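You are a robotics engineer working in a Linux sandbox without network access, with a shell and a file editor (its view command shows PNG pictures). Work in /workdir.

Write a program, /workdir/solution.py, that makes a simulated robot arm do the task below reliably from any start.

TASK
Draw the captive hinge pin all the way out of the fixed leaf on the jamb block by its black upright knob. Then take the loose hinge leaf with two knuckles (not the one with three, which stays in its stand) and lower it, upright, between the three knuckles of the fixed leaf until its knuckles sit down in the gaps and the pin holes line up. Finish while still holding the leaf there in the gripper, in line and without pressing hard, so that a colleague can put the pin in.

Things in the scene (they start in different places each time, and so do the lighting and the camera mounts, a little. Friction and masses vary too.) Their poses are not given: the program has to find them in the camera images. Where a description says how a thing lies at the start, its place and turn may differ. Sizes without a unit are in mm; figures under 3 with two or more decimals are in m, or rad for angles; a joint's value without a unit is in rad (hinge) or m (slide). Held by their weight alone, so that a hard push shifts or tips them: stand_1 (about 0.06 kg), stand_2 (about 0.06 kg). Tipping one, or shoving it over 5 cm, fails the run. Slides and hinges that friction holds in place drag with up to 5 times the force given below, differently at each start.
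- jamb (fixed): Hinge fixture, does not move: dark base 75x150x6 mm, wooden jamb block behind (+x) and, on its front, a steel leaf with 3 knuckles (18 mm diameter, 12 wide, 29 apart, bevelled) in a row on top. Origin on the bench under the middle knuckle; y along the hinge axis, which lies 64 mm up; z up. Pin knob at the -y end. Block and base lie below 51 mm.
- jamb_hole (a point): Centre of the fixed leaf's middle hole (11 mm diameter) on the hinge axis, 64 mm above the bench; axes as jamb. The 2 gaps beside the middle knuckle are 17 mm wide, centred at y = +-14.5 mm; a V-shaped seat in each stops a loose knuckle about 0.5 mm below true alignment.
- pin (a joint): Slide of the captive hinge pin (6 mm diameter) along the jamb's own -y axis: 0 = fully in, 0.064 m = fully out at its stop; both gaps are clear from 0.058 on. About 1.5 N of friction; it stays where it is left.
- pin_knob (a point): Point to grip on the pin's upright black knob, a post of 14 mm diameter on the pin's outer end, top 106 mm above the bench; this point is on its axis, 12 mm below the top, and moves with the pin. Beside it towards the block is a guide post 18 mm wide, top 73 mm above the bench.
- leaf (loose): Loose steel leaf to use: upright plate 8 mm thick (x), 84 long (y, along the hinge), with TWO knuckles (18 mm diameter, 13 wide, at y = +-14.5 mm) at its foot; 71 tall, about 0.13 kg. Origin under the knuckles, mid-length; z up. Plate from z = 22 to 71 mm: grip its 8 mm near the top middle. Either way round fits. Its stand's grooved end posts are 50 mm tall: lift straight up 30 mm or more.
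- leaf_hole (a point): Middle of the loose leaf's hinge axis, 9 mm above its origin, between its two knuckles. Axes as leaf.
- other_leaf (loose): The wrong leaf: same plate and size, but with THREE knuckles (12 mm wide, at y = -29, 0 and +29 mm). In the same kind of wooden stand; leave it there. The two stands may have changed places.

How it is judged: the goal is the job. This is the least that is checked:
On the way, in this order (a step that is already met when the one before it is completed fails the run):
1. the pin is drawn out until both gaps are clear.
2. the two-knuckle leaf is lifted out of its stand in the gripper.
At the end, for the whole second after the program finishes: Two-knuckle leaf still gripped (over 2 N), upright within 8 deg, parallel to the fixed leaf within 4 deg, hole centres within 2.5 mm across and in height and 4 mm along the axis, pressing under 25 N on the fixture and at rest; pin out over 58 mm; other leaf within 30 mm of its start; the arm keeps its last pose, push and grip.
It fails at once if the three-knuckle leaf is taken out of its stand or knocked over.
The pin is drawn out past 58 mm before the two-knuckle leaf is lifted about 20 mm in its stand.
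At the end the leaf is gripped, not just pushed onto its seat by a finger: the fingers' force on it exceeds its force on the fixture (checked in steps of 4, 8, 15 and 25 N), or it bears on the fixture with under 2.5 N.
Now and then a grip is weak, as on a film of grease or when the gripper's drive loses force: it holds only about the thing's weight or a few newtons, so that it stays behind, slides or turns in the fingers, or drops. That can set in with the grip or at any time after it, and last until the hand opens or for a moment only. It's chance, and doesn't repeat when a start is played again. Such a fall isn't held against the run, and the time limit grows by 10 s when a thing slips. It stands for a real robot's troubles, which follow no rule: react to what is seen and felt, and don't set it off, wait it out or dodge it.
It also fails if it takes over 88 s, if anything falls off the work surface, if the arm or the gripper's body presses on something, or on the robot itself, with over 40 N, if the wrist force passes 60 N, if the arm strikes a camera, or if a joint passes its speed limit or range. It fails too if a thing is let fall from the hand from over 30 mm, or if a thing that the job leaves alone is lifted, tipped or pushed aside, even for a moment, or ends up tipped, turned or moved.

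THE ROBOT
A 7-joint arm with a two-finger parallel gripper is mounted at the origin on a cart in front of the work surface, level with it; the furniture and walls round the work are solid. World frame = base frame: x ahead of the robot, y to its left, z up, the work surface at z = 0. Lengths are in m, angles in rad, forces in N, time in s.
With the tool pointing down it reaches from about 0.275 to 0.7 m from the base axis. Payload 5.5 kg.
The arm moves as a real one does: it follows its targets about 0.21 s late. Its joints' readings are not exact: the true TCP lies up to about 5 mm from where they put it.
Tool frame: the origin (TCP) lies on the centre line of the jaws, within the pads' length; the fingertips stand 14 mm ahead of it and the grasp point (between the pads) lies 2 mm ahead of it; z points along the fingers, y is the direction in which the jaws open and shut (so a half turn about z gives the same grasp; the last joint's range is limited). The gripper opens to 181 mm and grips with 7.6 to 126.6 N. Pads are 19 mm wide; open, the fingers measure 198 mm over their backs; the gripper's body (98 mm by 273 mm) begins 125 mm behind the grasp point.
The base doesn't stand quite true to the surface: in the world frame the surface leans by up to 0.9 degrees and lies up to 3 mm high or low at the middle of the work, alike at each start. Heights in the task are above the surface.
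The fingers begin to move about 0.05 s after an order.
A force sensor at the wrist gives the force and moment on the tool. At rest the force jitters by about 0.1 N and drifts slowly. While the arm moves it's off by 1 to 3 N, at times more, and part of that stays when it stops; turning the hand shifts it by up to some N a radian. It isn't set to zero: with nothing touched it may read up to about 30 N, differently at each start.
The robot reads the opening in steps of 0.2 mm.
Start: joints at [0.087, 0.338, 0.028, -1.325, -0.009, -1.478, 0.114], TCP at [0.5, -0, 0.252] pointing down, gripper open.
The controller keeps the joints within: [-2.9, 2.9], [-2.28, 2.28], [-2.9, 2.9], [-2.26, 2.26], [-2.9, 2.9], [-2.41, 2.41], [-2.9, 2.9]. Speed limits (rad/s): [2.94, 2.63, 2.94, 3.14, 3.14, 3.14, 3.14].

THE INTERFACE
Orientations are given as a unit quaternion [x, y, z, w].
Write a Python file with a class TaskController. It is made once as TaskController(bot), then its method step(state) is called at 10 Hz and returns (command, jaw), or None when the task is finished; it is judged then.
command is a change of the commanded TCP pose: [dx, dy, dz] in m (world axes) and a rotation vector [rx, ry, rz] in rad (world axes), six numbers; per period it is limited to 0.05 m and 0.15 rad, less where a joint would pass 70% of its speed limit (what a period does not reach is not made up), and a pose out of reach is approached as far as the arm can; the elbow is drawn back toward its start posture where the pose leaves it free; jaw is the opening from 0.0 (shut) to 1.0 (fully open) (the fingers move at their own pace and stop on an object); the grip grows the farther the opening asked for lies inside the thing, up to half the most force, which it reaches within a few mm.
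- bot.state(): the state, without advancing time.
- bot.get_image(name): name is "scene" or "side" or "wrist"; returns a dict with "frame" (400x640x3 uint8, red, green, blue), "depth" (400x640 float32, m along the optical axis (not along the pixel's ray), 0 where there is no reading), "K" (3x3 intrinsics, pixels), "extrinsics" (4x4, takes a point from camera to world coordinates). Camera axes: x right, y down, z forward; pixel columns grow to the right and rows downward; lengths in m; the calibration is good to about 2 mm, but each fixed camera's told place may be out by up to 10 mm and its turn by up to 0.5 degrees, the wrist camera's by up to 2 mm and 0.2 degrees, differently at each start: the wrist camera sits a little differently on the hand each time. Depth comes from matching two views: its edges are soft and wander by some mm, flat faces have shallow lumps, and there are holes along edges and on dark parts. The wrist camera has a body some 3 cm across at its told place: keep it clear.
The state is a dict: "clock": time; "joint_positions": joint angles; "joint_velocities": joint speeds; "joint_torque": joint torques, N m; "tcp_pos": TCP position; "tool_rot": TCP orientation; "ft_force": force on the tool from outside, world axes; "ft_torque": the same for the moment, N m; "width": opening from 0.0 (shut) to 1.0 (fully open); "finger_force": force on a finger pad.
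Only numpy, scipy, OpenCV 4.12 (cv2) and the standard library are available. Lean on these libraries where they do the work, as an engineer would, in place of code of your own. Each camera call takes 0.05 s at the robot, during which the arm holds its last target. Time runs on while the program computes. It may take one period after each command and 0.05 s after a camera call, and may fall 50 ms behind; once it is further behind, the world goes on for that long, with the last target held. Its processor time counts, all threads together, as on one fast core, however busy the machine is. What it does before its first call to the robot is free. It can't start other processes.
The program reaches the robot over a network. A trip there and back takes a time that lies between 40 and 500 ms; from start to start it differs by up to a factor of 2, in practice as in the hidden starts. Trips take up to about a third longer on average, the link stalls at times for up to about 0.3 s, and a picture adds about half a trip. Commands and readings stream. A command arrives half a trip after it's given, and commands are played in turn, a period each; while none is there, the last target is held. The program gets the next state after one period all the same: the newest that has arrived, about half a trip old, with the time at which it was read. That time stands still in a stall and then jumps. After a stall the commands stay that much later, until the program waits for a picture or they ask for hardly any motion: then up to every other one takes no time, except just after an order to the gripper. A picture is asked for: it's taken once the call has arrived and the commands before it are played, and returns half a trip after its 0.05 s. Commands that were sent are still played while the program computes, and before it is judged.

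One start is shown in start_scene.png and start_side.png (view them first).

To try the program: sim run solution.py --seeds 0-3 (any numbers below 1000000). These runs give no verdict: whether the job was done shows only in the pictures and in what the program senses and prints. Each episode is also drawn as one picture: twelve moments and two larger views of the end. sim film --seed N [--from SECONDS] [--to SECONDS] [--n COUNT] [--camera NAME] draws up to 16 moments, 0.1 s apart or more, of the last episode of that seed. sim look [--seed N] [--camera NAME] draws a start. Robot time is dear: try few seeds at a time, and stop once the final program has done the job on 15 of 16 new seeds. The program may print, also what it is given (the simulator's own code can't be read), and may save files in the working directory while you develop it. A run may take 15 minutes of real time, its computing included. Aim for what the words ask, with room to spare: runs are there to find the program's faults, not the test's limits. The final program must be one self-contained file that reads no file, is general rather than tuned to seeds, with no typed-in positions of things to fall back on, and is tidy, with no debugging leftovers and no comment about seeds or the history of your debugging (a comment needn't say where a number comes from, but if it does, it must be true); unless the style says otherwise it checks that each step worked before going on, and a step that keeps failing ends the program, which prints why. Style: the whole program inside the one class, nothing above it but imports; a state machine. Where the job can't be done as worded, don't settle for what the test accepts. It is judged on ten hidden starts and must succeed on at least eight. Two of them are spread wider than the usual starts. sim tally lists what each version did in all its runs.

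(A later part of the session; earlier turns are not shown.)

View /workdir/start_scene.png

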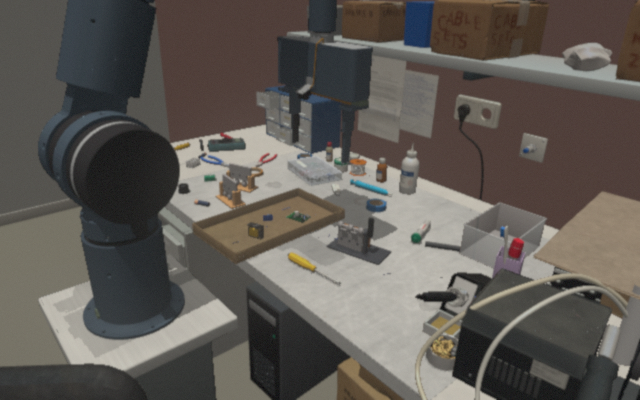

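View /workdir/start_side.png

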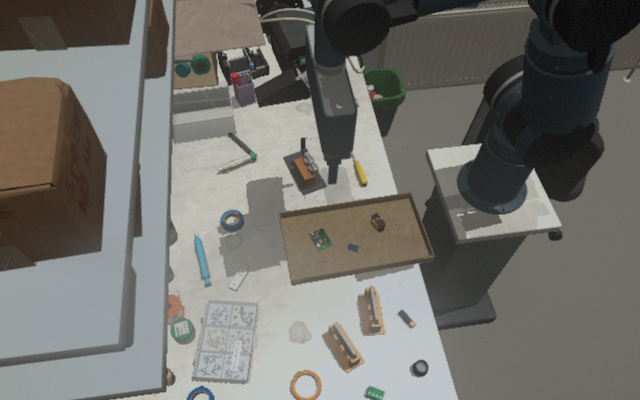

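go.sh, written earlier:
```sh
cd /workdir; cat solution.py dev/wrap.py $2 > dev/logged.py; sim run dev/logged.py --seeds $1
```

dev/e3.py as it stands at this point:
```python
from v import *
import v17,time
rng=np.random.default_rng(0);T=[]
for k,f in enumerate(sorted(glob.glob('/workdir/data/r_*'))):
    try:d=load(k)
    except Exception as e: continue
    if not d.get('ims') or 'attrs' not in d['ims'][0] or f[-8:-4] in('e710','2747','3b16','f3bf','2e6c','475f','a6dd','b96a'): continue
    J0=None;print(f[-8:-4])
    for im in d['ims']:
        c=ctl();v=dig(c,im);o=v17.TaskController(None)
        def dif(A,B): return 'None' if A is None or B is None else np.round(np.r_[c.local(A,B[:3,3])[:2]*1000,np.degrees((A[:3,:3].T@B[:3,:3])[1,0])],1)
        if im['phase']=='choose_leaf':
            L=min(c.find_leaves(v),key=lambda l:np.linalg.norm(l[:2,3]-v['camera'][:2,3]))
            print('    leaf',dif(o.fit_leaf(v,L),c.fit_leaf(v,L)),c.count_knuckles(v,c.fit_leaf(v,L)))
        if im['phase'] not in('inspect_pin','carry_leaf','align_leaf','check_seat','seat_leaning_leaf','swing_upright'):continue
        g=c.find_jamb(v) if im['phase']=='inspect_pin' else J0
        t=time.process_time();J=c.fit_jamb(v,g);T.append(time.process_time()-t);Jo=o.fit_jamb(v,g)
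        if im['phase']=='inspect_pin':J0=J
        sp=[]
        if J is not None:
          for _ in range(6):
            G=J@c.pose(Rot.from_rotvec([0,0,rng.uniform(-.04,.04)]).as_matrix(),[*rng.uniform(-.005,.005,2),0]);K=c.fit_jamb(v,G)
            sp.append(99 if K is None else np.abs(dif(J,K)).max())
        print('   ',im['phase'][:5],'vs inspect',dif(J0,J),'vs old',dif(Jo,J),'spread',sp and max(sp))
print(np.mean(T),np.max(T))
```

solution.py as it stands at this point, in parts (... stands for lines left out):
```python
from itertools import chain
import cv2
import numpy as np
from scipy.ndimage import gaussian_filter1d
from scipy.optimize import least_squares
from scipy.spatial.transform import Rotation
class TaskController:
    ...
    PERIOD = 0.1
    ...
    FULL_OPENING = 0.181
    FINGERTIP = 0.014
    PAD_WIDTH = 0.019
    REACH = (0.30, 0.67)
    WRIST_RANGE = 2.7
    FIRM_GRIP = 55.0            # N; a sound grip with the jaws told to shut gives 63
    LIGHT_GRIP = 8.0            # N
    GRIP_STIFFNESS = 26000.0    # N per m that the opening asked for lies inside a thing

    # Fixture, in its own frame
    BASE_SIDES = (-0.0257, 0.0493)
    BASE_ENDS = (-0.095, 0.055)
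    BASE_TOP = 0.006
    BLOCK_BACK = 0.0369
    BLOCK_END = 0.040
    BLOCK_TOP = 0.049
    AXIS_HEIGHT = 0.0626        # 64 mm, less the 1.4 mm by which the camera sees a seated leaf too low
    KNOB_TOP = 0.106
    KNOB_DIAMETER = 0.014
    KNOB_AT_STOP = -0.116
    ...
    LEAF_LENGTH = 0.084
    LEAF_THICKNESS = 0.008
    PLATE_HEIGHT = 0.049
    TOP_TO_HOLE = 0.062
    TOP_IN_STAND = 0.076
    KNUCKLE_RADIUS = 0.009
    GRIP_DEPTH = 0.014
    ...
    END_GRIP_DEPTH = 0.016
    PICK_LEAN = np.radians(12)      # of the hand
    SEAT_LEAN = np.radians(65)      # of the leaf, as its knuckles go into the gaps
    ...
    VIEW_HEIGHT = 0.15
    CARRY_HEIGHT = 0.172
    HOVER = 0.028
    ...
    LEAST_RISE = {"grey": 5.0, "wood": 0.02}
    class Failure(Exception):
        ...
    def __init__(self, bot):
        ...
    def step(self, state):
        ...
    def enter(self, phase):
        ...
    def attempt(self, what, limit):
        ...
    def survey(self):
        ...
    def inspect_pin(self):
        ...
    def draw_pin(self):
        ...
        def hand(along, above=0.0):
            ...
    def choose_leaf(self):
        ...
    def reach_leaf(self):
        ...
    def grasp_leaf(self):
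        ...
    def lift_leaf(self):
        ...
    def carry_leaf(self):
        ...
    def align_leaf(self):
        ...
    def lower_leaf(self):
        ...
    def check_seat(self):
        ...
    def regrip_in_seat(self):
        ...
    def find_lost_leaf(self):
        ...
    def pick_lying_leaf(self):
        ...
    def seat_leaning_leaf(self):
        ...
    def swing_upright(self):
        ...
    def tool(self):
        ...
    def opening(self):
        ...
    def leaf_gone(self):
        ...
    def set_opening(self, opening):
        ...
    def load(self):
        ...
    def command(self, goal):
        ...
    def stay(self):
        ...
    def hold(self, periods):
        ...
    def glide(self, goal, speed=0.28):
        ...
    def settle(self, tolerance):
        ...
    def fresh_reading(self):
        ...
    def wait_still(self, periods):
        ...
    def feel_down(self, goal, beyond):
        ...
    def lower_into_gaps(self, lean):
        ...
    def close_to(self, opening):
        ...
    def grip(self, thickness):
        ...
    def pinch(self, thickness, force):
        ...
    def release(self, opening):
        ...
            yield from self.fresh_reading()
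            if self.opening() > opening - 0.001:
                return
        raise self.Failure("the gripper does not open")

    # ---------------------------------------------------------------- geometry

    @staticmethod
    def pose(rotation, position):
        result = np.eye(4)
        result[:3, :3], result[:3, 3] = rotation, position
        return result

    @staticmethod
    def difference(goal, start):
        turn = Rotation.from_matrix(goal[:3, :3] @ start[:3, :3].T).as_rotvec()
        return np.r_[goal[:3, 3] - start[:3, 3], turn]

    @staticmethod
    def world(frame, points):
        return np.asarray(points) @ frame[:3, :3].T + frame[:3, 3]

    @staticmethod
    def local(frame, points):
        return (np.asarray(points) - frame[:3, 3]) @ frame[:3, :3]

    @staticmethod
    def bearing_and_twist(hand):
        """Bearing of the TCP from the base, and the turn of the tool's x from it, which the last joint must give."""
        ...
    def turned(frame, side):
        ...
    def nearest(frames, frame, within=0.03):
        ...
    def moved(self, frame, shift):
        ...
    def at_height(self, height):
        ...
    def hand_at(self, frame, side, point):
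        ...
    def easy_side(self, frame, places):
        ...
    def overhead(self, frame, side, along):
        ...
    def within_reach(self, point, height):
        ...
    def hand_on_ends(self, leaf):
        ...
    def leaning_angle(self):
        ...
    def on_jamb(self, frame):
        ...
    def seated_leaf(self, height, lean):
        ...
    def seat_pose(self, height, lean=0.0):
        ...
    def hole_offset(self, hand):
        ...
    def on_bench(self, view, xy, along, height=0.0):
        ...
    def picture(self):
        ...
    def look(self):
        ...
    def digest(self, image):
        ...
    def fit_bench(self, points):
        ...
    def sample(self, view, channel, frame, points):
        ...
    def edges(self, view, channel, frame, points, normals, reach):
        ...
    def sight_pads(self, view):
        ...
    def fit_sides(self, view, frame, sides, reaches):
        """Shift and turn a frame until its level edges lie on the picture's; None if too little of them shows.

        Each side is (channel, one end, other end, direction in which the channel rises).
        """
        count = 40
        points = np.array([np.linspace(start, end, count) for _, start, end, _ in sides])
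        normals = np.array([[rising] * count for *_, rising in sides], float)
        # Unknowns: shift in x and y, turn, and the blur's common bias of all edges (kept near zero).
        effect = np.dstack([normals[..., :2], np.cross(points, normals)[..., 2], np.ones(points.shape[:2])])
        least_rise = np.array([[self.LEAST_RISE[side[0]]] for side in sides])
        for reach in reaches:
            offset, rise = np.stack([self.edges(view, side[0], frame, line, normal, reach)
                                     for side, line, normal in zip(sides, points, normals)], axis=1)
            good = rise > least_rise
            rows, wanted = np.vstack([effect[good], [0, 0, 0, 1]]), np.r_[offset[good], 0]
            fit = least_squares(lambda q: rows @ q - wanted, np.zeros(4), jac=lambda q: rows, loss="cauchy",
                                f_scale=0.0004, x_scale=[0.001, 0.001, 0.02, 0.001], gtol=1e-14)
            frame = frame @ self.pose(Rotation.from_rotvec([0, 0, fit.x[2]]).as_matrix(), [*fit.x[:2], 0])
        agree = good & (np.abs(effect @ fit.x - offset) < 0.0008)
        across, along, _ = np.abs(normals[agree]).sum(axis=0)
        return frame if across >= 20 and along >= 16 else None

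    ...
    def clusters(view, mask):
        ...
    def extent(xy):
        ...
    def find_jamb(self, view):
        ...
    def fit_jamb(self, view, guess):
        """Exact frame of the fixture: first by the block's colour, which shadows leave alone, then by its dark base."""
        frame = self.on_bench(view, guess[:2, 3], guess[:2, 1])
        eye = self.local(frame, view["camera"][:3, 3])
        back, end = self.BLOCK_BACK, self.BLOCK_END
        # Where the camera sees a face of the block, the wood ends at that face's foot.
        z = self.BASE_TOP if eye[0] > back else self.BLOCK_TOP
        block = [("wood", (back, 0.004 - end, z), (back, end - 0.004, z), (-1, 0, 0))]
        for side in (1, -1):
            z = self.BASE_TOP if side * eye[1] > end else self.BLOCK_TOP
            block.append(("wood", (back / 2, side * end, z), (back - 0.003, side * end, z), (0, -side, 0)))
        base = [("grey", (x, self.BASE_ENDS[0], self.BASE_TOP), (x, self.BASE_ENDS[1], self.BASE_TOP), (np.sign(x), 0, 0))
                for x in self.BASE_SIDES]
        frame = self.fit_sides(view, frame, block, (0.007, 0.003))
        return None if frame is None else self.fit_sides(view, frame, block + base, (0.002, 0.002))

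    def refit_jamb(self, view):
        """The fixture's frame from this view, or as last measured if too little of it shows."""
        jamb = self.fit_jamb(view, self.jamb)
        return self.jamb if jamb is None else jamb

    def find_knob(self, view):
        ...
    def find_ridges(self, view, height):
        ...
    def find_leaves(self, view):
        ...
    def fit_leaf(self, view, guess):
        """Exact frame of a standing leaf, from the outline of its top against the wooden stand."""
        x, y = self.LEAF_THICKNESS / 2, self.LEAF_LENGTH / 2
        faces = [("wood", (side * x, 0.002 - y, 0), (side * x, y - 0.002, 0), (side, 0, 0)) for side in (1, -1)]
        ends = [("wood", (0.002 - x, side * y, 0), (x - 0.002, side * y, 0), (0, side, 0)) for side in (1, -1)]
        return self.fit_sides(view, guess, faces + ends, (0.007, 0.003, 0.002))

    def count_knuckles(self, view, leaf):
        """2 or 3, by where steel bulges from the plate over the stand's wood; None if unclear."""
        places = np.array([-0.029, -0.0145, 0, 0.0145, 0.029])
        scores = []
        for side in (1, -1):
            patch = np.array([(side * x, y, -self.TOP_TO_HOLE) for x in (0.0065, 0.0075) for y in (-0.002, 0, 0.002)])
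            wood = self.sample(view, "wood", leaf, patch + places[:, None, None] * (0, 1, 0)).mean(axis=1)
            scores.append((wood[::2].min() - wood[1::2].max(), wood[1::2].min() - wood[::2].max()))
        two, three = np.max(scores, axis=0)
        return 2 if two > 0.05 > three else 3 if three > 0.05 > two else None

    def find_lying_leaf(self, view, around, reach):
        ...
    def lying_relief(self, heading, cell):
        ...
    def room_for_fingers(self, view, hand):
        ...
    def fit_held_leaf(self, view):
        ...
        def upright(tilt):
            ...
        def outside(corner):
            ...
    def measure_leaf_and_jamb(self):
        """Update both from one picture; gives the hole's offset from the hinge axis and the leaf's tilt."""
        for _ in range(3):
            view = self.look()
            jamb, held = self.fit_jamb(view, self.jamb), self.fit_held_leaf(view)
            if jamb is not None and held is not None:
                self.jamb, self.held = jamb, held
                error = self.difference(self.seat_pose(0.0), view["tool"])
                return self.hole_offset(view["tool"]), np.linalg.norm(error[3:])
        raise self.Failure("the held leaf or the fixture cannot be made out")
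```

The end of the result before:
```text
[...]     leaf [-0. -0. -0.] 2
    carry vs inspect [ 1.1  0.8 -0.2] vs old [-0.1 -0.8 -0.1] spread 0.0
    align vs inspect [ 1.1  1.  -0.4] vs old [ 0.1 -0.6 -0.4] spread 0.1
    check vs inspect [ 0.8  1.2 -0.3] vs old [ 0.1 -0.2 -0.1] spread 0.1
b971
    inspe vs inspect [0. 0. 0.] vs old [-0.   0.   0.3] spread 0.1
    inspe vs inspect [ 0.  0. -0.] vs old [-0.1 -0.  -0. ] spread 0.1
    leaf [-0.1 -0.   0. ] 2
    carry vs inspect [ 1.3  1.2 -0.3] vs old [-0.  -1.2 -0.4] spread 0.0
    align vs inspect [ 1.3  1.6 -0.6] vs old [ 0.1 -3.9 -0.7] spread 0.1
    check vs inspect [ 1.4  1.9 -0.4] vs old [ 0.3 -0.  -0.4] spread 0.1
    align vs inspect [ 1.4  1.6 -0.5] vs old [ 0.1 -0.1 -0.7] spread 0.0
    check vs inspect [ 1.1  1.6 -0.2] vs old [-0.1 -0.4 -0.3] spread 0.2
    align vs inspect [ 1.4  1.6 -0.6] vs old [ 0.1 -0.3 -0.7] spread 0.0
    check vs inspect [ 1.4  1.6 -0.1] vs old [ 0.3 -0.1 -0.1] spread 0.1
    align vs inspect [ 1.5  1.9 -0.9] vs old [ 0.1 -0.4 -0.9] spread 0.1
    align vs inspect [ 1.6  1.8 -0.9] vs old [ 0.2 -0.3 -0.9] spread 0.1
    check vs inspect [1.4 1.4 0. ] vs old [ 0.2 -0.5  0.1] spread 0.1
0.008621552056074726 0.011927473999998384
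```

```bash
cd /workdir && python3 - <<'E'
s=open('solution.py').read()
a=s.index('        base = [("grey"'); b=s.index('    def refit_jamb')
s=s[:a]+'''        base = self.rectangle("grey", *self.BASE_OUTLINE, self.BASE_TOP)
        rough = self.fit_sides(view, frame, block, (0.007, 0.003))
        if rough is None:
            return self.fit_sides(view, frame, block + base, (0.005, 0.003, 0.002))
        return self.fit_sides(view, rough, block + base, (0.002, 0.002))

'''+s[b:]
a=s.index('        faces = [("wood"'); b=s.index('    def count_knuckles')
s=s[:a]+'''        return self.fit_sides(view, guess, self.rectangle("wood", -x, x, -y, y, 0), (0.007, 0.003, 0.002))

'''+s[b:]
s=s.replace('''    @staticmethod
    def clusters''','''    @staticmethod
    def rectangle(channel, x0, x1, y0, y1, z):
        """Sides, short of their corners, of a level rectangle outside which the channel is higher."""
        gap = 0.002
        return [(channel, (x0, y0 + gap, z), (x0, y1 - gap, z), (-1, 0, 0)),
                (channel, (x1, y0 + gap, z), (x1, y1 - gap, z), (1, 0, 0)),
                (channel, (x0 + gap, y0, z), (x1 - gap, y0, z), (0, -1, 0)),
                (channel, (x0 + gap, y1, z), (x1 - gap, y1, z), (0, 1, 0))]

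    @staticmethod
    def clusters''')
s=s.replace('''    BASE_SIDES = (-0.0257, 0.0493)
    BASE_ENDS = (-0.095, 0.055)
''','''    BASE_OUTLINE = (-0.0257, 0.0493, -0.095, 0.055)
''')
open('solution.py','w').write(s)
E
cd dev; python3 e3.py | grep -v leaf
```

```text
9c60
    inspe vs inspect [0. 0. 0.] vs old [-0.2 -0.1  0.1] spread 0.0
    inspe vs inspect [0. 0. 0.] vs old [-0.2 -0.2  0. ] spread 0.0
    carry vs inspect [ 1.1  2.2 -0.4] vs old [-0.1 -0.5 -0.2] spread 0.0
    align vs inspect [ 1.2  2.3 -0.6] vs old [ 0.1 -0.8 -0.6] spread 0.0
    check vs inspect [ 0.7  2.1 -0.1] vs old [-0.1  2.   0. ] spread 0.0
    align vs inspect [ 0.8  2.2 -0.2] vs old [-0.2 -0.6 -0.1] spread 0.0
    check vs inspect [ 0.6  2.1 -0.2] vs old [-0.2  3.5 -0. ] spread 0.0
    align vs inspect [ 0.9  2.2 -0.2] vs old [-0.1 -0.6 -0.1] spread 0.0
    check vs inspect [ 0.8  2.1 -0.4] vs old [-0.   3.2 -0.3] spread 0.0
12b1
    inspe vs inspect [ 0.  0. -0.] vs old [-0.3  0.4  0.2] spread 0.0
    inspe vs inspect [ 0.  0. -0.] vs old [-0.3 -0.6  0. ] spread 0.0
    carry vs inspect [ 1.   1.8 -0.1] vs old [-0.3 -0.6 -0.1] spread 0.0
    align vs inspect [ 1.   1.8 -0.3] vs old [-0.3 -0.3 -0.1] spread 0.0
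    check vs inspect [ 0.9  1.9 -0.3] vs old [-0.3 -0.6 -0.1] spread 0.0
    check vs inspect [ 0.9  1.8 -0.2] vs old [-0.3 -0.6 -0. ] spread 0.1
6c94
    inspe vs inspect [0. 0. 0.] vs old [-0.3 -0.6  0.1] spread 0.1
    inspe vs inspect [ 0.  0. -0.] vs old [-0.3 -0.9  0.2] spread 0.0
    carry vs inspect [ 1.4  2.2 -0.3] vs old [-0.4 -0.7 -0.2] spread 0.0
    align vs inspect [ 1.4  2.2 -0.3] vs old [-0.4 -0.5 -0.1] spread 0.0
    check vs inspect [ 1.5  2.3 -0.5] vs old [-0.2 -0.5 -0. ] spread 0.0
aeb1
    inspe vs inspect [0. 0. 0.] vs old [-0.2 -0.1  0.1] spread 0.0
    inspe vs inspect [ 0.  0. -0.] vs old [-0.2 -0.1  0. ] spread 0.0
    carry vs inspect [ 1.2  2.2 -0.4] vs old [-0.  -0.5 -0.3] spread 0.1
    align vs inspect [ 0.9  1.9 -0.3] vs old [-0.2 -0.5 -0.2] spread 0.0
    check vs inspect [ 0.9  2.2 -0.3] vs old [ 0.   2.7 -0.1] spread 0.1
    check vs inspect [ 0.7  2.1 -0.2] vs old [-0.2  2.8 -0.1] spread 0.0
ba3e
    inspe vs inspect [0. 0. 0.] vs old [-0.3  0.5  0.1] spread 0.0
    inspe vs inspect [ 0.  0. -0.] vs old [-0.3 -0.3  0.1] spread 0.0
    carry vs inspect [ 0.6  1.5 -0.2] vs old [-0.4 -0.7 -0.2] spread 0.0
    align vs inspect [ 0.5  1.4 -0.2] vs old [-0.4 -0.6 -0. ] spread 0.0
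    check vs inspect [0.5 1.6 0. ] vs old [-0.3 -0.8  0.1] spread 0.1
    check vs inspect [ 0.4  1.6 -0.2] vs old [-0.3 -0.7 -0. ] spread 0.0
8a62
    inspe vs inspect [ 0.  0. -0.] vs old [-0.2  0.   0.1] spread 0.0
    inspe vs inspect [0. 0. 0.] vs old [-0.2 -0.1  0. ] spread 0.4
    carry vs inspect [ 1.1  1.1 -0.2] vs old [-0.1 -0.5 -0.3] spread 0.0
    align vs inspect [ 1.   1.5 -0.2] vs old [-0.1 -0.3 -0.2] spread 0.1
    check vs inspect [ 1.   1.4 -0.3] vs old [-0.1 -0.5 -0.3] spread 0.0
    check vs inspect [ 1.   1.3 -0.3] vs old [-0.1 -0.6 -0.3] spread 0.0
cece
    inspe vs inspect [ 0.  0. -0.] vs old [-0.2 -0.4  0.1] spread 0.0
    inspe vs inspect [0. 0. 0.] vs old [-0.3 -0.5  0. ] spread 0.1
    carry vs inspect [ 1.5  2.1 -0.5] vs old [-0.1 -0.7 -0.5] spread 0.0
    align vs inspect [ 1.3  2.  -0.4] vs old [-0.1 -0.6 -0.4] spread 0.0
    check vs inspect [ 1.1  2.  -0.4] vs old [-0.2 -0.8 -0.3] spread 0.0
    check vs inspect [ 1.   2.7 -0.2] vs old [-0.3 -0.1  0.1] spread 0.0
b442
    inspe vs inspect [ 0.  0. -0.] vs old [-0.3 -0.6  0. ] spread 0.0
    inspe vs inspect [0. 0. 0.] vs old [-0.3 -0.8  0.2] spread 0.0
835b
    inspe vs inspect [0. 0. 0.] vs old [-0.4 -0.6  0.1] spread 0.1
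    inspe vs inspect [0. 0. 0.] vs old [-0.3 -0.9  0.2] spread 0.0
    seat_ vs inspect [2.6 0.1 0.1] vs old [-0.1 -0.   0. ] spread 99
    check vs inspect [ 1.6  0.2 -0.3] vs old [ 0.3 -1.1 -0.1] spread 0.0
    align vs inspect [ 3.3  0.7 -0. ] vs old [-1.1 -0.4  0.2] spread 0.0
    check vs inspect [ 3.4  0.8 -0.1] vs old [-1.2 -0.3  0.1] spread 0.0
efa0
    inspe vs inspect [0. 0. 0.] vs old [-0.4 -0.6  0.1] spread 0.0
    inspe vs inspect [0. 0. 0.] vs old [-0.3 -0.9  0.2] spread 0.0
    seat_ vs inspect [ 1.   0.3 -0.2] vs old [-1.2  0.4  0.2] spread 0.1
    check vs inspect [ 3.2  0.6 -0.2] vs old [-1.1 -0.3  0. ] spread 0.0
    check vs inspect [ 3.1  0.6 -0.3] vs old [-1.1 -0.3  0.1] spread 0.0
    check vs inspect [ 3.1  0.7 -0.3] vs old [-1.2 -0.3  0. ] spread 0.0
1a72
    inspe vs inspect [ 0.  0. -0.] vs old [-0.2 -0.2  0.1] spread 0.0
    inspe vs inspect [0. 0. 0.] vs old [-0.2 -0.1  0. ] spread 0.0
    seat_ vs inspect [0.6 1.9 0.3] vs old [ 0.6 -0.3  0.2] spread 0.0
    check vs inspect [0.8 1.7 0.1] vs old [-1.  -0.3  0.2] spread 0.0
2047
    inspe vs inspect [0. 0. 0.] vs old [-0.4 -0.6  0.1] spread 0.0
    inspe vs inspect [0. 0. 0.] vs old [-0.3 -0.9  0.2] spread 0.0
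    seat_ vs inspect [ 0.8 -1.  -0.1] vs old [-1.2 -0.8  0.2] spread 1.3
    swing vs inspect [ 3.1  0.7 -0.2] vs old [-0.5 -0.8 -0. ] spread 0.0
    check vs inspect [ 3.1  0.7 -0.2] vs old [-0.5 -0.8 -0.1] spread 0.1
    align vs inspect [ 2.7  0.2 -0.1] vs old [-0.8 -0.4  0.2] spread 0.0
    check vs inspect [ 2.6  0.2 -0.2] vs old None spread 0.0
7f0c
    inspe vs inspect [ 0.  0. -0.] vs old [-0.4  0.8  0.1] spread 1.7
    inspe vs inspect [ 0.  0. -0.] vs old [-0.4 -0.7  0.1] spread 0.1
    carry vs inspect [-0.4  0.7  0. ] vs old [-0.3  0.7 -0. ] spread 0.0
    carry vs inspect [-0.4  0.9  0. ] vs old [-0.3  0.2  0.1] spread 0.0
    carry vs inspect [-0.4  0.9  0. ] vs old [-0.3  0.3  0.1] spread 0.1
    align vs inspect [0.1 1.9 0.1] vs old [-0.2  0.   0.1] spread 0.1
    align vs inspect [0.1 2.  0.1] vs old [-0.2  0.3  0.1] spread 0.1
    check vs inspect [0.3 2.3 0. ] vs old [-0.  -0.1  0.1] spread 5.1
    check vs inspect [ 0.1  2.3 -0.1] vs old [-0.1  0.1  0.1] spread 99
    check vs inspect [ 0.3  2.3 -0. ] vs old [-0.1  0.1 -0. ] spread 0.4
592a
    inspe vs inspect [ 0.  0. -0.] vs old [-0.2 -0.1  0.1] spread 0.0
    inspe vs inspect [ 0.  0. -0.] vs old [-0.2  0.   0.1] spread 0.0
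    carry vs inspect [ 1.1  0.7 -0.1] vs old [-0.2 -0.5 -0.2] spread 5.9
    align vs inspect [ 1.1  0.8 -0.2] vs old [-0.2 -0.5 -0.2] spread 0.0
    check vs inspect [ 1.1  0.7 -0.1] vs old [-0.2 -0.5 -0.1] spread 6.2
1734
    inspe vs inspect [0. 0. 0.] vs old [-0.1  0.1  0.1] spread 0.0
    inspe vs inspect [ 0.  0. -0.] vs old [-0.1  0.2  0. ] spread 0.0
    carry vs inspect [ 1.2  0.5 -0.1] vs old [-0.1 -0.6 -0. ] spread 0.0
    align vs inspect [ 1.2  0.4 -0.3] vs old [-0.1 -0.6 -0.3] spread 0.0
    check vs inspect [ 1.1  0.3 -0.1] vs old [-0.1 -0.7 -0.1] spread 0.0
    check vs inspect [ 1.1  0.7 -0.1] vs old [-0.2 -0.3 -0.1] spread 0.0
b6a8
    inspe vs inspect [ 0.  0. -0.] vs old [-0.1  0.   0.1] spread 0.0
    inspe vs inspect [ 0.  0. -0.] vs old [-0.1  0.   0.1] spread 0.0
    carry vs inspect [ 1.1  1.1 -0.2] vs old [-0.1 -0.6 -0.2] spread 0.0
    align vs inspect [ 1.   1.1 -0.3] vs old [ 0.  -0.5 -0.3] spread 0.0
    check vs inspect [ 0.8  1.2 -0.2] vs old [-0.  -0.3  0. ] spread 0.0
b971
    inspe vs inspect [0. 0. 0.] vs old [-0.3  0.5  0.1] spread 0.9
    inspe vs inspect [ 0.  0. -0.] vs old [-0.2 -0.6  0.1] spread 0.0
    carry vs inspect [ 1.3  1.8 -0.5] vs old [-0.1 -1.2 -0.4] spread 0.0
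    align vs inspect [ 1.3  1.8 -0.5] vs old [-0.1 -4.2 -0.4] spread 0.0
    check vs inspect [ 1.   2.  -0.2] vs old [-0.2 -0.5 -0. ] spread 0.0
    align vs inspect [ 1.2  2.  -0.3] vs old [-0.2 -0.3 -0.3] spread 0.0
    check vs inspect [ 1.   1.9 -0.2] vs old [-0.2 -0.7 -0.1] spread 0.0
    align vs inspect [ 1.3  1.9 -0.5] vs old [-0.1 -0.5 -0.5] spread 0.0
    check vs inspect [ 1.   1.6 -0.1] vs old [-0.2 -0.6  0.1] spread 0.1
    align vs inspect [ 1.5  2.1 -0.6] vs old [-0.  -0.7 -0.4] spread 0.1
    align vs inspect [ 1.5  2.1 -0.6] vs old [ 0.  -0.6 -0.4] spread 0.0
    check vs inspect [ 1.2  1.8 -0.1] vs old [-0.1 -0.6  0.2] spread 0.0
0.00821527014018689 0.010209351999999505
```

```bash
cd /workdir && python3 - <<'E'
s=open('solution.py').read()
old=s[s.index("        # Unknowns: shift in x and y, turn"):s.index("            frame = frame @ self.pose(Rotation.from_rotvec([0, 0, fit.x[2]])")]
new='''        # Unknowns: shift in x and y, turn, and the blur's bias of all edges in each channel (kept near zero).
        bias = np.array([[(channel == "grey", channel == "wood")] * count for channel, *_ in sides])
        effect = np.dstack([normals[..., :2], np.cross(points, normals)[..., 2], bias])
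        least_rise = np.array([[self.LEAST_RISE[channel]] for channel, *_ in sides])
        for reach in reaches:
            offset, rise = np.stack([self.edges(view, channel, frame, line, normal, reach)
                                     for (channel, *_), line, normal in zip(sides, points, normals)], axis=1)
            good = rise > least_rise
            rows, wanted = np.vstack([effect[good], np.eye(5)[3:]]), np.r_[offset[good], 0, 0]
            fit = least_squares(lambda q: rows @ q - wanted, np.zeros(5), jac=lambda q: rows, loss="cauchy",
                                f_scale=0.0004, x_scale=[0.001, 0.001, 0.02, 0.001, 0.001], gtol=1e-14)
'''
s=s.replace(old,new)
open('solution.py','w').write(s)
E
cd dev; sed -i 's/uniform(-.005,.005,2)/uniform(-.0035,.0035,2)/; s/range(6)/range(15)/; s/uniform(-.04,.04)/uniform(-.025,.025)/' e3.py; python3 e3.py
```

```text
9c60
    inspe vs inspect [ 0.  0. -0.] vs old [0.  0.2 0. ] spread 0.1
    inspe vs inspect [0. 0. 0.] vs old [ 0.1  0.2 -0. ] spread 0.0
    leaf [-0.  0. -0.] 2
    carry vs inspect [ 0.9  1.9 -0.2] vs old [ 0.  -0.4 -0.1] spread 0.0
    align vs inspect [ 0.9  2.  -0.5] vs old [ 0.2 -0.8 -0.5] spread 0.0
    check vs inspect [ 0.7  2.  -0.2] vs old [ 0.1  2.1 -0. ] spread 0.0
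    align vs inspect [ 0.8  2.  -0.1] vs old [ 0.1 -0.4 -0.1] spread 0.0
    check vs inspect [ 0.7  2.  -0.1] vs old [ 0.1 -0.1 -0. ] spread 0.0
    align vs inspect [ 0.9  2.  -0.1] vs old [ 0.1 -0.4 -0.1] spread 0.0
    check vs inspect [ 0.7  1.8 -0.3] vs old [ 0.1  3.3 -0.3] spread 0.0
12b1
    inspe vs inspect [0. 0. 0.] vs old [0.1 0.1 0. ] spread 0.0
    inspe vs inspect [0. 0. 0.] vs old [ 0.1  0.  -0. ] spread 0.0
    leaf [ 0. -0. -0.] 3
    leaf [ 0.5 -0.2  0.3] 2
    carry vs inspect [ 1.1  1.4 -0.1] vs old [ 0.1 -0.4 -0.2] spread 0.0
    align vs inspect [ 0.9  1.4 -0.1] vs old [ 0.  -0.2 -0.1] spread 0.0
    check vs inspect [ 0.9  1.6 -0.2] vs old [ 0.  -0.3 -0.2] spread 0.0
    check vs inspect [ 0.9  1.6 -0.2] vs old [ 0.1 -0.3 -0.2] spread 0.0
6c94
    inspe vs inspect [ 0.  0. -0.] vs old [ 0.1 -0.  -0. ] spread 0.0
    inspe vs inspect [ 0.  0. -0.] vs old [ 0.  -0.1 -0.1] spread 0.0
    leaf [0. 0. 0.] 2
    carry vs inspect [1.4 1.8 0. ] vs old [ 0.  -0.3 -0.1] spread 0.0
    align vs inspect [ 1.4  1.9 -0. ] vs old [ 0.1 -0.1 -0.1] spread 0.0
    check vs inspect [ 1.5  2.1 -0.3] vs old [ 0.2 -0.  -0. ] spread 0.0
aeb1
    inspe vs inspect [ 0.  0. -0.] vs old [0.  0.2 0. ] spread 0.1
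    inspe vs inspect [ 0.  0. -0.] vs old [0.  0.3 0. ] spread 0.0
    leaf [-0.1  0.  -0.1] 2
    leaf [-0.1  0.1  0.1] 2
    carry vs inspect [ 1.   1.8 -0.3] vs old [ 0.1 -0.4 -0.2] spread 0.1
    align vs inspect [ 0.9  1.8 -0.2] vs old [ 0.1 -0.3 -0.1] spread 0.0
    check vs inspect [ 0.8  2.  -0.3] vs old [ 0.2  2.9 -0.1] spread 0.0
    check vs inspect [ 0.8  2.  -0.2] vs old [ 0.1  3.1 -0. ] spread 0.0
ba3e
    inspe vs inspect [0. 0. 0.] vs old [ 0.1  0.  -0. ] spread 0.0
    inspe vs inspect [ 0.  0. -0.] vs old [0.  0.1 0. ] spread 0.0
    leaf [-0.  0. -0.] 2
    carry vs inspect [ 0.7  1.3 -0.2] vs old [-0.1 -0.5 -0.2] spread 0.0
    align vs inspect [ 0.6  1.4 -0.2] vs old [ 0.1 -0.2 -0.1] spread 0.0
    check vs inspect [ 0.5  1.6 -0.2] vs old [ 0.  -0.4 -0.2] spread 0.0
    check vs inspect [ 0.6  1.6 -0.2] vs old [ 0.1 -0.3 -0.1] spread 0.0
8a62
    inspe vs inspect [ 0.  0. -0.] vs old [0.  0.1 0. ] spread 0.0
    inspe vs inspect [0. 0. 0.] vs old [ 0.1  0.  -0. ] spread 0.0
    leaf [-0. -0.  0.] 2
    carry vs inspect [ 1.   1.  -0.2] vs old [ 0.  -0.5 -0.3] spread 0.0
    align vs inspect [ 1.   1.2 -0.3] vs old [ 0.1 -0.5 -0.3] spread 0.1
    check vs inspect [ 1.   1.3 -0.3] vs old [ 0.1 -0.5 -0.3] spread 0.0
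    check vs inspect [ 1.   1.2 -0.3] vs old [ 0.  -0.6 -0.3] spread 0.0
cece
    inspe vs inspect [0. 0. 0.] vs old [ 0.1 -0.  -0.1] spread 0.0
    inspe vs inspect [ 0.  0. -0.] vs old [ 0.1 -0.2 -0.1] spread 0.0
    leaf [-0.2  0.  -0.1] 3
    leaf [0. 0. 0.] 2
    carry vs inspect [ 1.4  1.8 -0.2] vs old [ 0.1 -0.6 -0.3] spread 0.0
    align vs inspect [ 1.2  1.8 -0.3] vs old [ 0.2 -0.4 -0.3] spread 0.0
    check vs inspect [ 1.1  2.  -0.2] vs old [ 0.1 -0.4 -0.2] spread 0.0
    check vs inspect [ 1.2  2.1 -0.4] vs old [ 0.2 -0.3 -0.3] spread 0.0
b442
    inspe vs inspect [ 0.  0. -0.] vs old [ 0. -0.  0.] spread 0.0
    inspe vs inspect [ 0.  0. -0.] vs old [ 0.1 -0.1 -0. ] spread 0.0
    leaf [0.1 0.  0. ] 2
    leaf [-0.   0.   0.1] 2
835b
    inspe vs inspect [ 0.  0. -0.] vs old [ 0.  -0.1 -0. ] spread 0.0
    inspe vs inspect [ 0.  0. -0.] vs old [ 0.  -0.2 -0. ] spread 0.0
    leaf [ 0. -0. -0.] 2
    leaf [ 0.   0.1 -0. ] 2
    seat_ vs inspect [ 2.2 -0.6  0.3] vs old [-0.1 -0.1  0.1] spread 99
    check vs inspect [ 1.8 -0.8  0.2] vs old None spread 0.1
    align vs inspect [3.2 0.2 0.1] vs old [-0.9 -0.2  0.1] spread 0.1
    check vs inspect [3.3 0.2 0.1] vs old [-0.9 -0.2  0.2] spread 0.1
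efa0
    inspe vs inspect [ 0.  0. -0.] vs old [ 0.  -0.1 -0. ] spread 0.0
    inspe vs inspect [ 0.  0. -0.] vs old [ 0.  -0.2 -0. ] spread 0.0
    leaf [ 0. -0. -0.] 2
    seat_ vs inspect [ 1.3 -0.9  0. ] vs old [-0.4 -0.1  0.2] spread 0.1
    check vs inspect [ 3.3 -0.1  0.1] vs old [-0.7 -0.2  0.1] spread 0.0
    check vs inspect [ 3.2 -0.   0.1] vs old [-0.7 -0.2  0.2] spread 0.0
    check vs inspect [ 3.2 -0.   0.1] vs old [-0.7 -0.2  0.2] spread 0.0
1a72
    inspe vs inspect [ 0.  0. -0.] vs old [0.  0.1 0. ] spread 0.0
    inspe vs inspect [0. 0. 0.] vs old [ 0.1  0.3 -0. ] spread 0.0
    leaf [-0.1  0.  -0.1] 2
    seat_ vs inspect [0.1 1.7 0. ] vs old [ 0.4 -0.1 -0.1] spread 0.0
    check vs inspect [0.8 1.3 0.3] vs old [-0.7 -0.3  0.3] spread 0.0
2047
    inspe vs inspect [ 0.  0. -0.] vs old [ 0.  -0.1 -0. ] spread 0.0
    inspe vs inspect [ 0.  0. -0.] vs old [ 0.  -0.2 -0. ] spread 0.0
    leaf [ 0. -0. -0.] 2
    seat_ vs inspect [ 1.1 -1.  -0. ] vs old [-0.5 -0.1  0. ] spread 0.0
    swing vs inspect [ 2.9 -0.1  0.2] vs old [-0.2 -0.8  0.1] spread 0.1
    check vs inspect [ 3.  -0.   0.1] vs old [-0.1 -0.7 -0. ] spread 0.1
    align vs inspect [ 2.8 -0.3  0.1] vs old [-0.3 -0.2  0.1] spread 0.0
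    check vs inspect [ 3.  -0.2  0. ] vs old None spread 0.0
7f0c
    inspe vs inspect [0. 0. 0.] vs old [0.1 0.  0. ] spread 0.0
    inspe vs inspect [ 0.  0. -0.] vs old [ 0.  -0.1 -0. ] spread 0.0
    leaf [ 0.  0. -0.] 2
    carry vs inspect [-0.5 -0.5  0.1] vs old [ 0.1  0.2 -0.1] spread 2.0
    carry vs inspect [-0.6 -0.2 -0. ] vs old [ 0.  -0.2 -0. ] spread 0.2
    carry vs inspect [-0.6 -0.2  0.1] vs old [-0.  -0.1 -0. ] spread 0.2
    align vs inspect [-0.4  0.9  0.1] vs old [-0.2 -0.4 -0. ] spread 0.1
    align vs inspect [-0.3  0.8  0.1] vs old [-0.  -0.2 -0.1] spread 0.3
    check vs inspect [-0.1  0.4  0.1] vs old [-0.  -1.2 -0.1] spread 2.1
    check vs inspect [-0.4  1.3  0.1] vs old [-0.1 -0.2  0.1] spread 0.1
    check vs inspect [-0.2  1.3  0.1] vs old [-0.1 -0.4  0.1] spread 99
592a
    inspe vs inspect [ 0.  0. -0.] vs old [0.1 0.1 0. ] spread 0.0
    inspe vs inspect [0. 0. 0.] vs old [0.1 0.2 0.1] spread 0.0
    leaf [-0. -0.  0.] 2
    carry vs inspect [ 1.   0.6 -0. ] vs old [-0.1 -0.5 -0.1] spread 0.0
    align vs inspect [ 1.1  0.7 -0.2] vs old [-0.1 -0.5 -0.1] spread 0.0
    check vs inspect [ 1.   0.6 -0.2] vs old [-0.1 -0.4 -0.2] spread 0.0
1734
    inspe vs inspect [0. 0. 0.] vs old [-0.   0.1  0. ] spread 0.0
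    inspe vs inspect [ 0.  0. -0.] vs old [0.  0.2 0. ] spread 0.0
    leaf [ 0. -0.  0.] 2
    carry vs inspect [ 1.3  0.2 -0.2] vs old [ 0.1 -1.  -0.1] spread 0.0
    align vs inspect [ 1.2  0.4 -0.3] vs old [ 0.  -0.6 -0.2] spread 0.0
    check vs inspect [ 1.2  0.3 -0.1] vs old [ 0.  -0.7 -0.1] spread 0.0
    check vs inspect [ 1.2  0.3 -0.1] vs old [ 0.1 -0.7 -0.1] spread 0.0
b6a8
    inspe vs inspect [0. 0. 0.] vs old [-0.   0.1  0. ] spread 0.0
    inspe vs inspect [ 0.  0. -0.] vs old [ 0.   0.1 -0. ] spread 0.0
    leaf [-0. -0. -0.] 2
    carry vs inspect [ 1.1  0.9 -0.1] vs old [ 0.  -0.6 -0.1] spread 0.0
    align vs inspect [ 1.   1.1 -0.2] vs old [ 0.1 -0.5 -0.2] spread 0.0
    check vs inspect [ 0.8  1.3 -0.2] vs old [ 0.1 -0.1 -0.1] spread 0.0
b971
    inspe vs inspect [0. 0. 0.] vs old [ 0.1  0.1 -0. ] spread 0.0
    inspe vs inspect [ 0.  0. -0.] vs old [ 0.1 -0.  -0. ] spread 0.0
    leaf [-0.1 -0.   0. ] 2
    carry vs inspect [ 1.2  1.2 -0.1] vs old [ 0.1 -1.2 -0.1] spread 0.0
    align vs inspect [ 1.2  1.5 -0.2] vs old [ 0.1 -4.  -0.2] spread 0.0
    check vs inspect [ 1.1  1.8 -0.1] vs old [ 0.2 -0.2 -0.1] spread 0.0
    align vs inspect [ 1.2  1.5 -0. ] vs old [ 0.1 -0.2 -0.1] spread 0.0
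    check vs inspect [ 1.   1.6 -0.1] vs old [ 0.1 -0.3 -0.2] spread 0.0
    align vs inspect [ 1.2  1.6 -0.2] vs old [ 0.1 -0.3 -0.3] spread 0.0
    check vs inspect [1.1 1.6 0. ] vs old [ 0.1 -0.1  0. ] spread 0.0
    align vs inspect [ 1.3  1.7 -0.3] vs old [ 0.1 -0.6 -0.3] spread 0.0
    align vs inspect [ 1.4  1.7 -0.5] vs old [ 0.2 -0.5 -0.4] spread 0.0
    check vs inspect [ 1.1  1.6 -0.2] vs old [ 0.1 -0.4 -0.1] spread 0.0
0.008925519588785067 0.012590604999999755
```

```bash
cd /workdir && python3 - <<'E'
s=open('solution.py').read()
old='''            jamb, held = self.fit_jamb(view, self.jamb), self.fit_held_leaf(view)
            if jamb is not None and held is not None:
                self.jamb, self.held = jamb, held
'''
new='''            self.jamb, held = self.refit_jamb(view), self.fit_held_leaf(view)
            if held is not None:
                self.held = held
'''
assert old in s
s=s.replace(old,new).replace("the held leaf or the fixture cannot be made out","the held leaf cannot be made out")
open('solution.py','w').write(s)
E
sed -n '/def fit_sides/,/def clusters/p;/def fit_jamb/,/def find_knob/p' solution.py; sh dev/go.sh 214
```

```text
    def fit_sides(self, view, frame, sides, reaches):
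        """Shift and turn a frame until its level edges lie on the picture's; None if too little of them shows.

        Each side is (channel, one end, other end, direction in which the channel rises).
        """
        count = 40
        points = np.array([np.linspace(start, end, count) for _, start, end, _ in sides])
        normals = np.array([[rising] * count for *_, rising in sides], float)
        # Unknowns: shift in x and y, turn, and the blur's bias of all edges in each channel (kept near zero).
        bias = np.array([[(channel == "grey", channel == "wood")] * count for channel, *_ in sides])
        effect = np.dstack([normals[..., :2], np.cross(points, normals)[..., 2], bias])
        least_rise = np.array([[self.LEAST_RISE[channel]] for channel, *_ in sides])
        for reach in reaches:
            offset, rise = np.stack([self.edges(view, channel, frame, line, normal, reach)
                                     for (channel, *_), line, normal in zip(sides, points, normals)], axis=1)
            good = rise > least_rise
            rows, wanted = np.vstack([effect[good], np.eye(5)[3:]]), np.r_[offset[good], 0, 0]
            fit = least_squares(lambda q: rows @ q - wanted, np.zeros(5), jac=lambda q: rows, loss="cauchy",
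                                f_scale=0.0004, x_scale=[0.001, 0.001, 0.02, 0.001, 0.001], gtol=1e-14)
            frame = frame @ self.pose(Rotation.from_rotvec([0, 0, fit.x[2]]).as_matrix(), [*fit.x[:2], 0])
        agree = good & (np.abs(effect @ fit.x - offset) < 0.0008)
        across, along, _ = np.abs(normals[agree]).sum(axis=0)
        return frame if across >= 20 and along >= 16 else None

    @staticmethod
    def rectangle(channel, x0, x1, y0, y1, z):
        """Sides, short of their corners, of a level rectangle outside which the channel is higher."""
        gap = 0.002
        return [(channel, (x0, y0 + gap, z), (x0, y1 - gap, z), (-1, 0, 0)),
                (channel, (x1, y0 + gap, z), (x1, y1 - gap, z), (1, 0, 0)),
                (channel, (x0 + gap, y0, z), (x1 - gap, y0, z), (0, -1, 0)),
                (channel, (x0 + gap, y1, z), (x1 - gap, y1, z), (0, 1, 0))]

    @staticmethod
    def clusters(view, mask):
    def fit_jamb(self, view, guess):
        """Exact frame of the fixture: first by the block's colour, which shadows leave alone, then by its dark base."""
        frame = self.on_bench(view, guess[:2, 3], guess[:2, 1])
        eye = self.local(frame, view["camera"][:3, 3])
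        back, end = self.BLOCK_BACK, self.BLOCK_END
        # Where the camera sees a face of the block, the wood ends at that face's foot.
        z = self.BASE_TOP if eye[0] > back else self.BLOCK_TOP
        block = [("wood", (back, 0.004 - end, z), (back, end - 0.004, z), (-1, 0, 0))]
        for side in (1, -1):
            z = self.BASE_TOP if side * eye[1] > end else self.BLOCK_TOP
            block.append(("wood", (back / 2, side * end, z), (back - 0.003, side * end, z), (0, -side, 0)))
        base = self.rectangle("grey", *self.BASE_OUTLINE, self.BASE_TOP)
        rough = self.fit_sides(view, frame, block, (0.007, 0.003))
        if rough is None:
            return self.fit_sides(view, frame, block + base, (0.005, 0.003, 0.002))
        return self.fit_sides(view, rough, block + base, (0.002, 0.002))

    def refit_jamb(self, view):
        """The fixture's frame from this view, or as last measured if too little of it shows."""
        jamb = self.fit_jamb(view, self.jamb)
        return self.jamb if jamb is None else jamb

    def find_knob(self, view):
seed 214: ran (43.59 s)
  peaks (forces smoothed over 0.04 s; joint_speed as a share of its limit): {'wrist_N': 22.44, 'joint_speed': 0.52}
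  printed:
    /workdir/data/r_1799217193_369a.pkl
    2.9 inspect_pin
    6.5 draw_pin knob -63.2 pads [1.5 1.5 1.5]
    14.8 inspect_pin
    16.5 choose_leaf knob -115.9 pads [1.5 1.5 1.5 1.5]
    20.8 reach_leaf knuckles 2
    22.5 grasp_leaf
    24.6 lift_leaf
    26.9 carry_leaf
    30.9 align_leaf off [-0.6 -0.9 60.4] tilt 0.2 held [ -0.4  -0.  -13. ] -0.2
    32.8 lower_leaf off [ 0.4 -0.  28.6] tilt 0.3 held [ -0.2  -0.  -12.9] -0.4
    39.0 regrip_in_seat
    41.0 check_seat
    Ready for the pin: holes [-0.3 -0.1 -0.3] mm apart (across, along, up), leaf 0.4 deg off, pressing with 1 N.
    end off [-0.3 -0.1 -0.3] tilt 0.4 held [  0.2   0.  -13.2] -0.1 load [-0.9 -0.3 -0.1] grip 63
seed 214 drawn, picture: /workdir/pics/film_65_214.png
1 run
```

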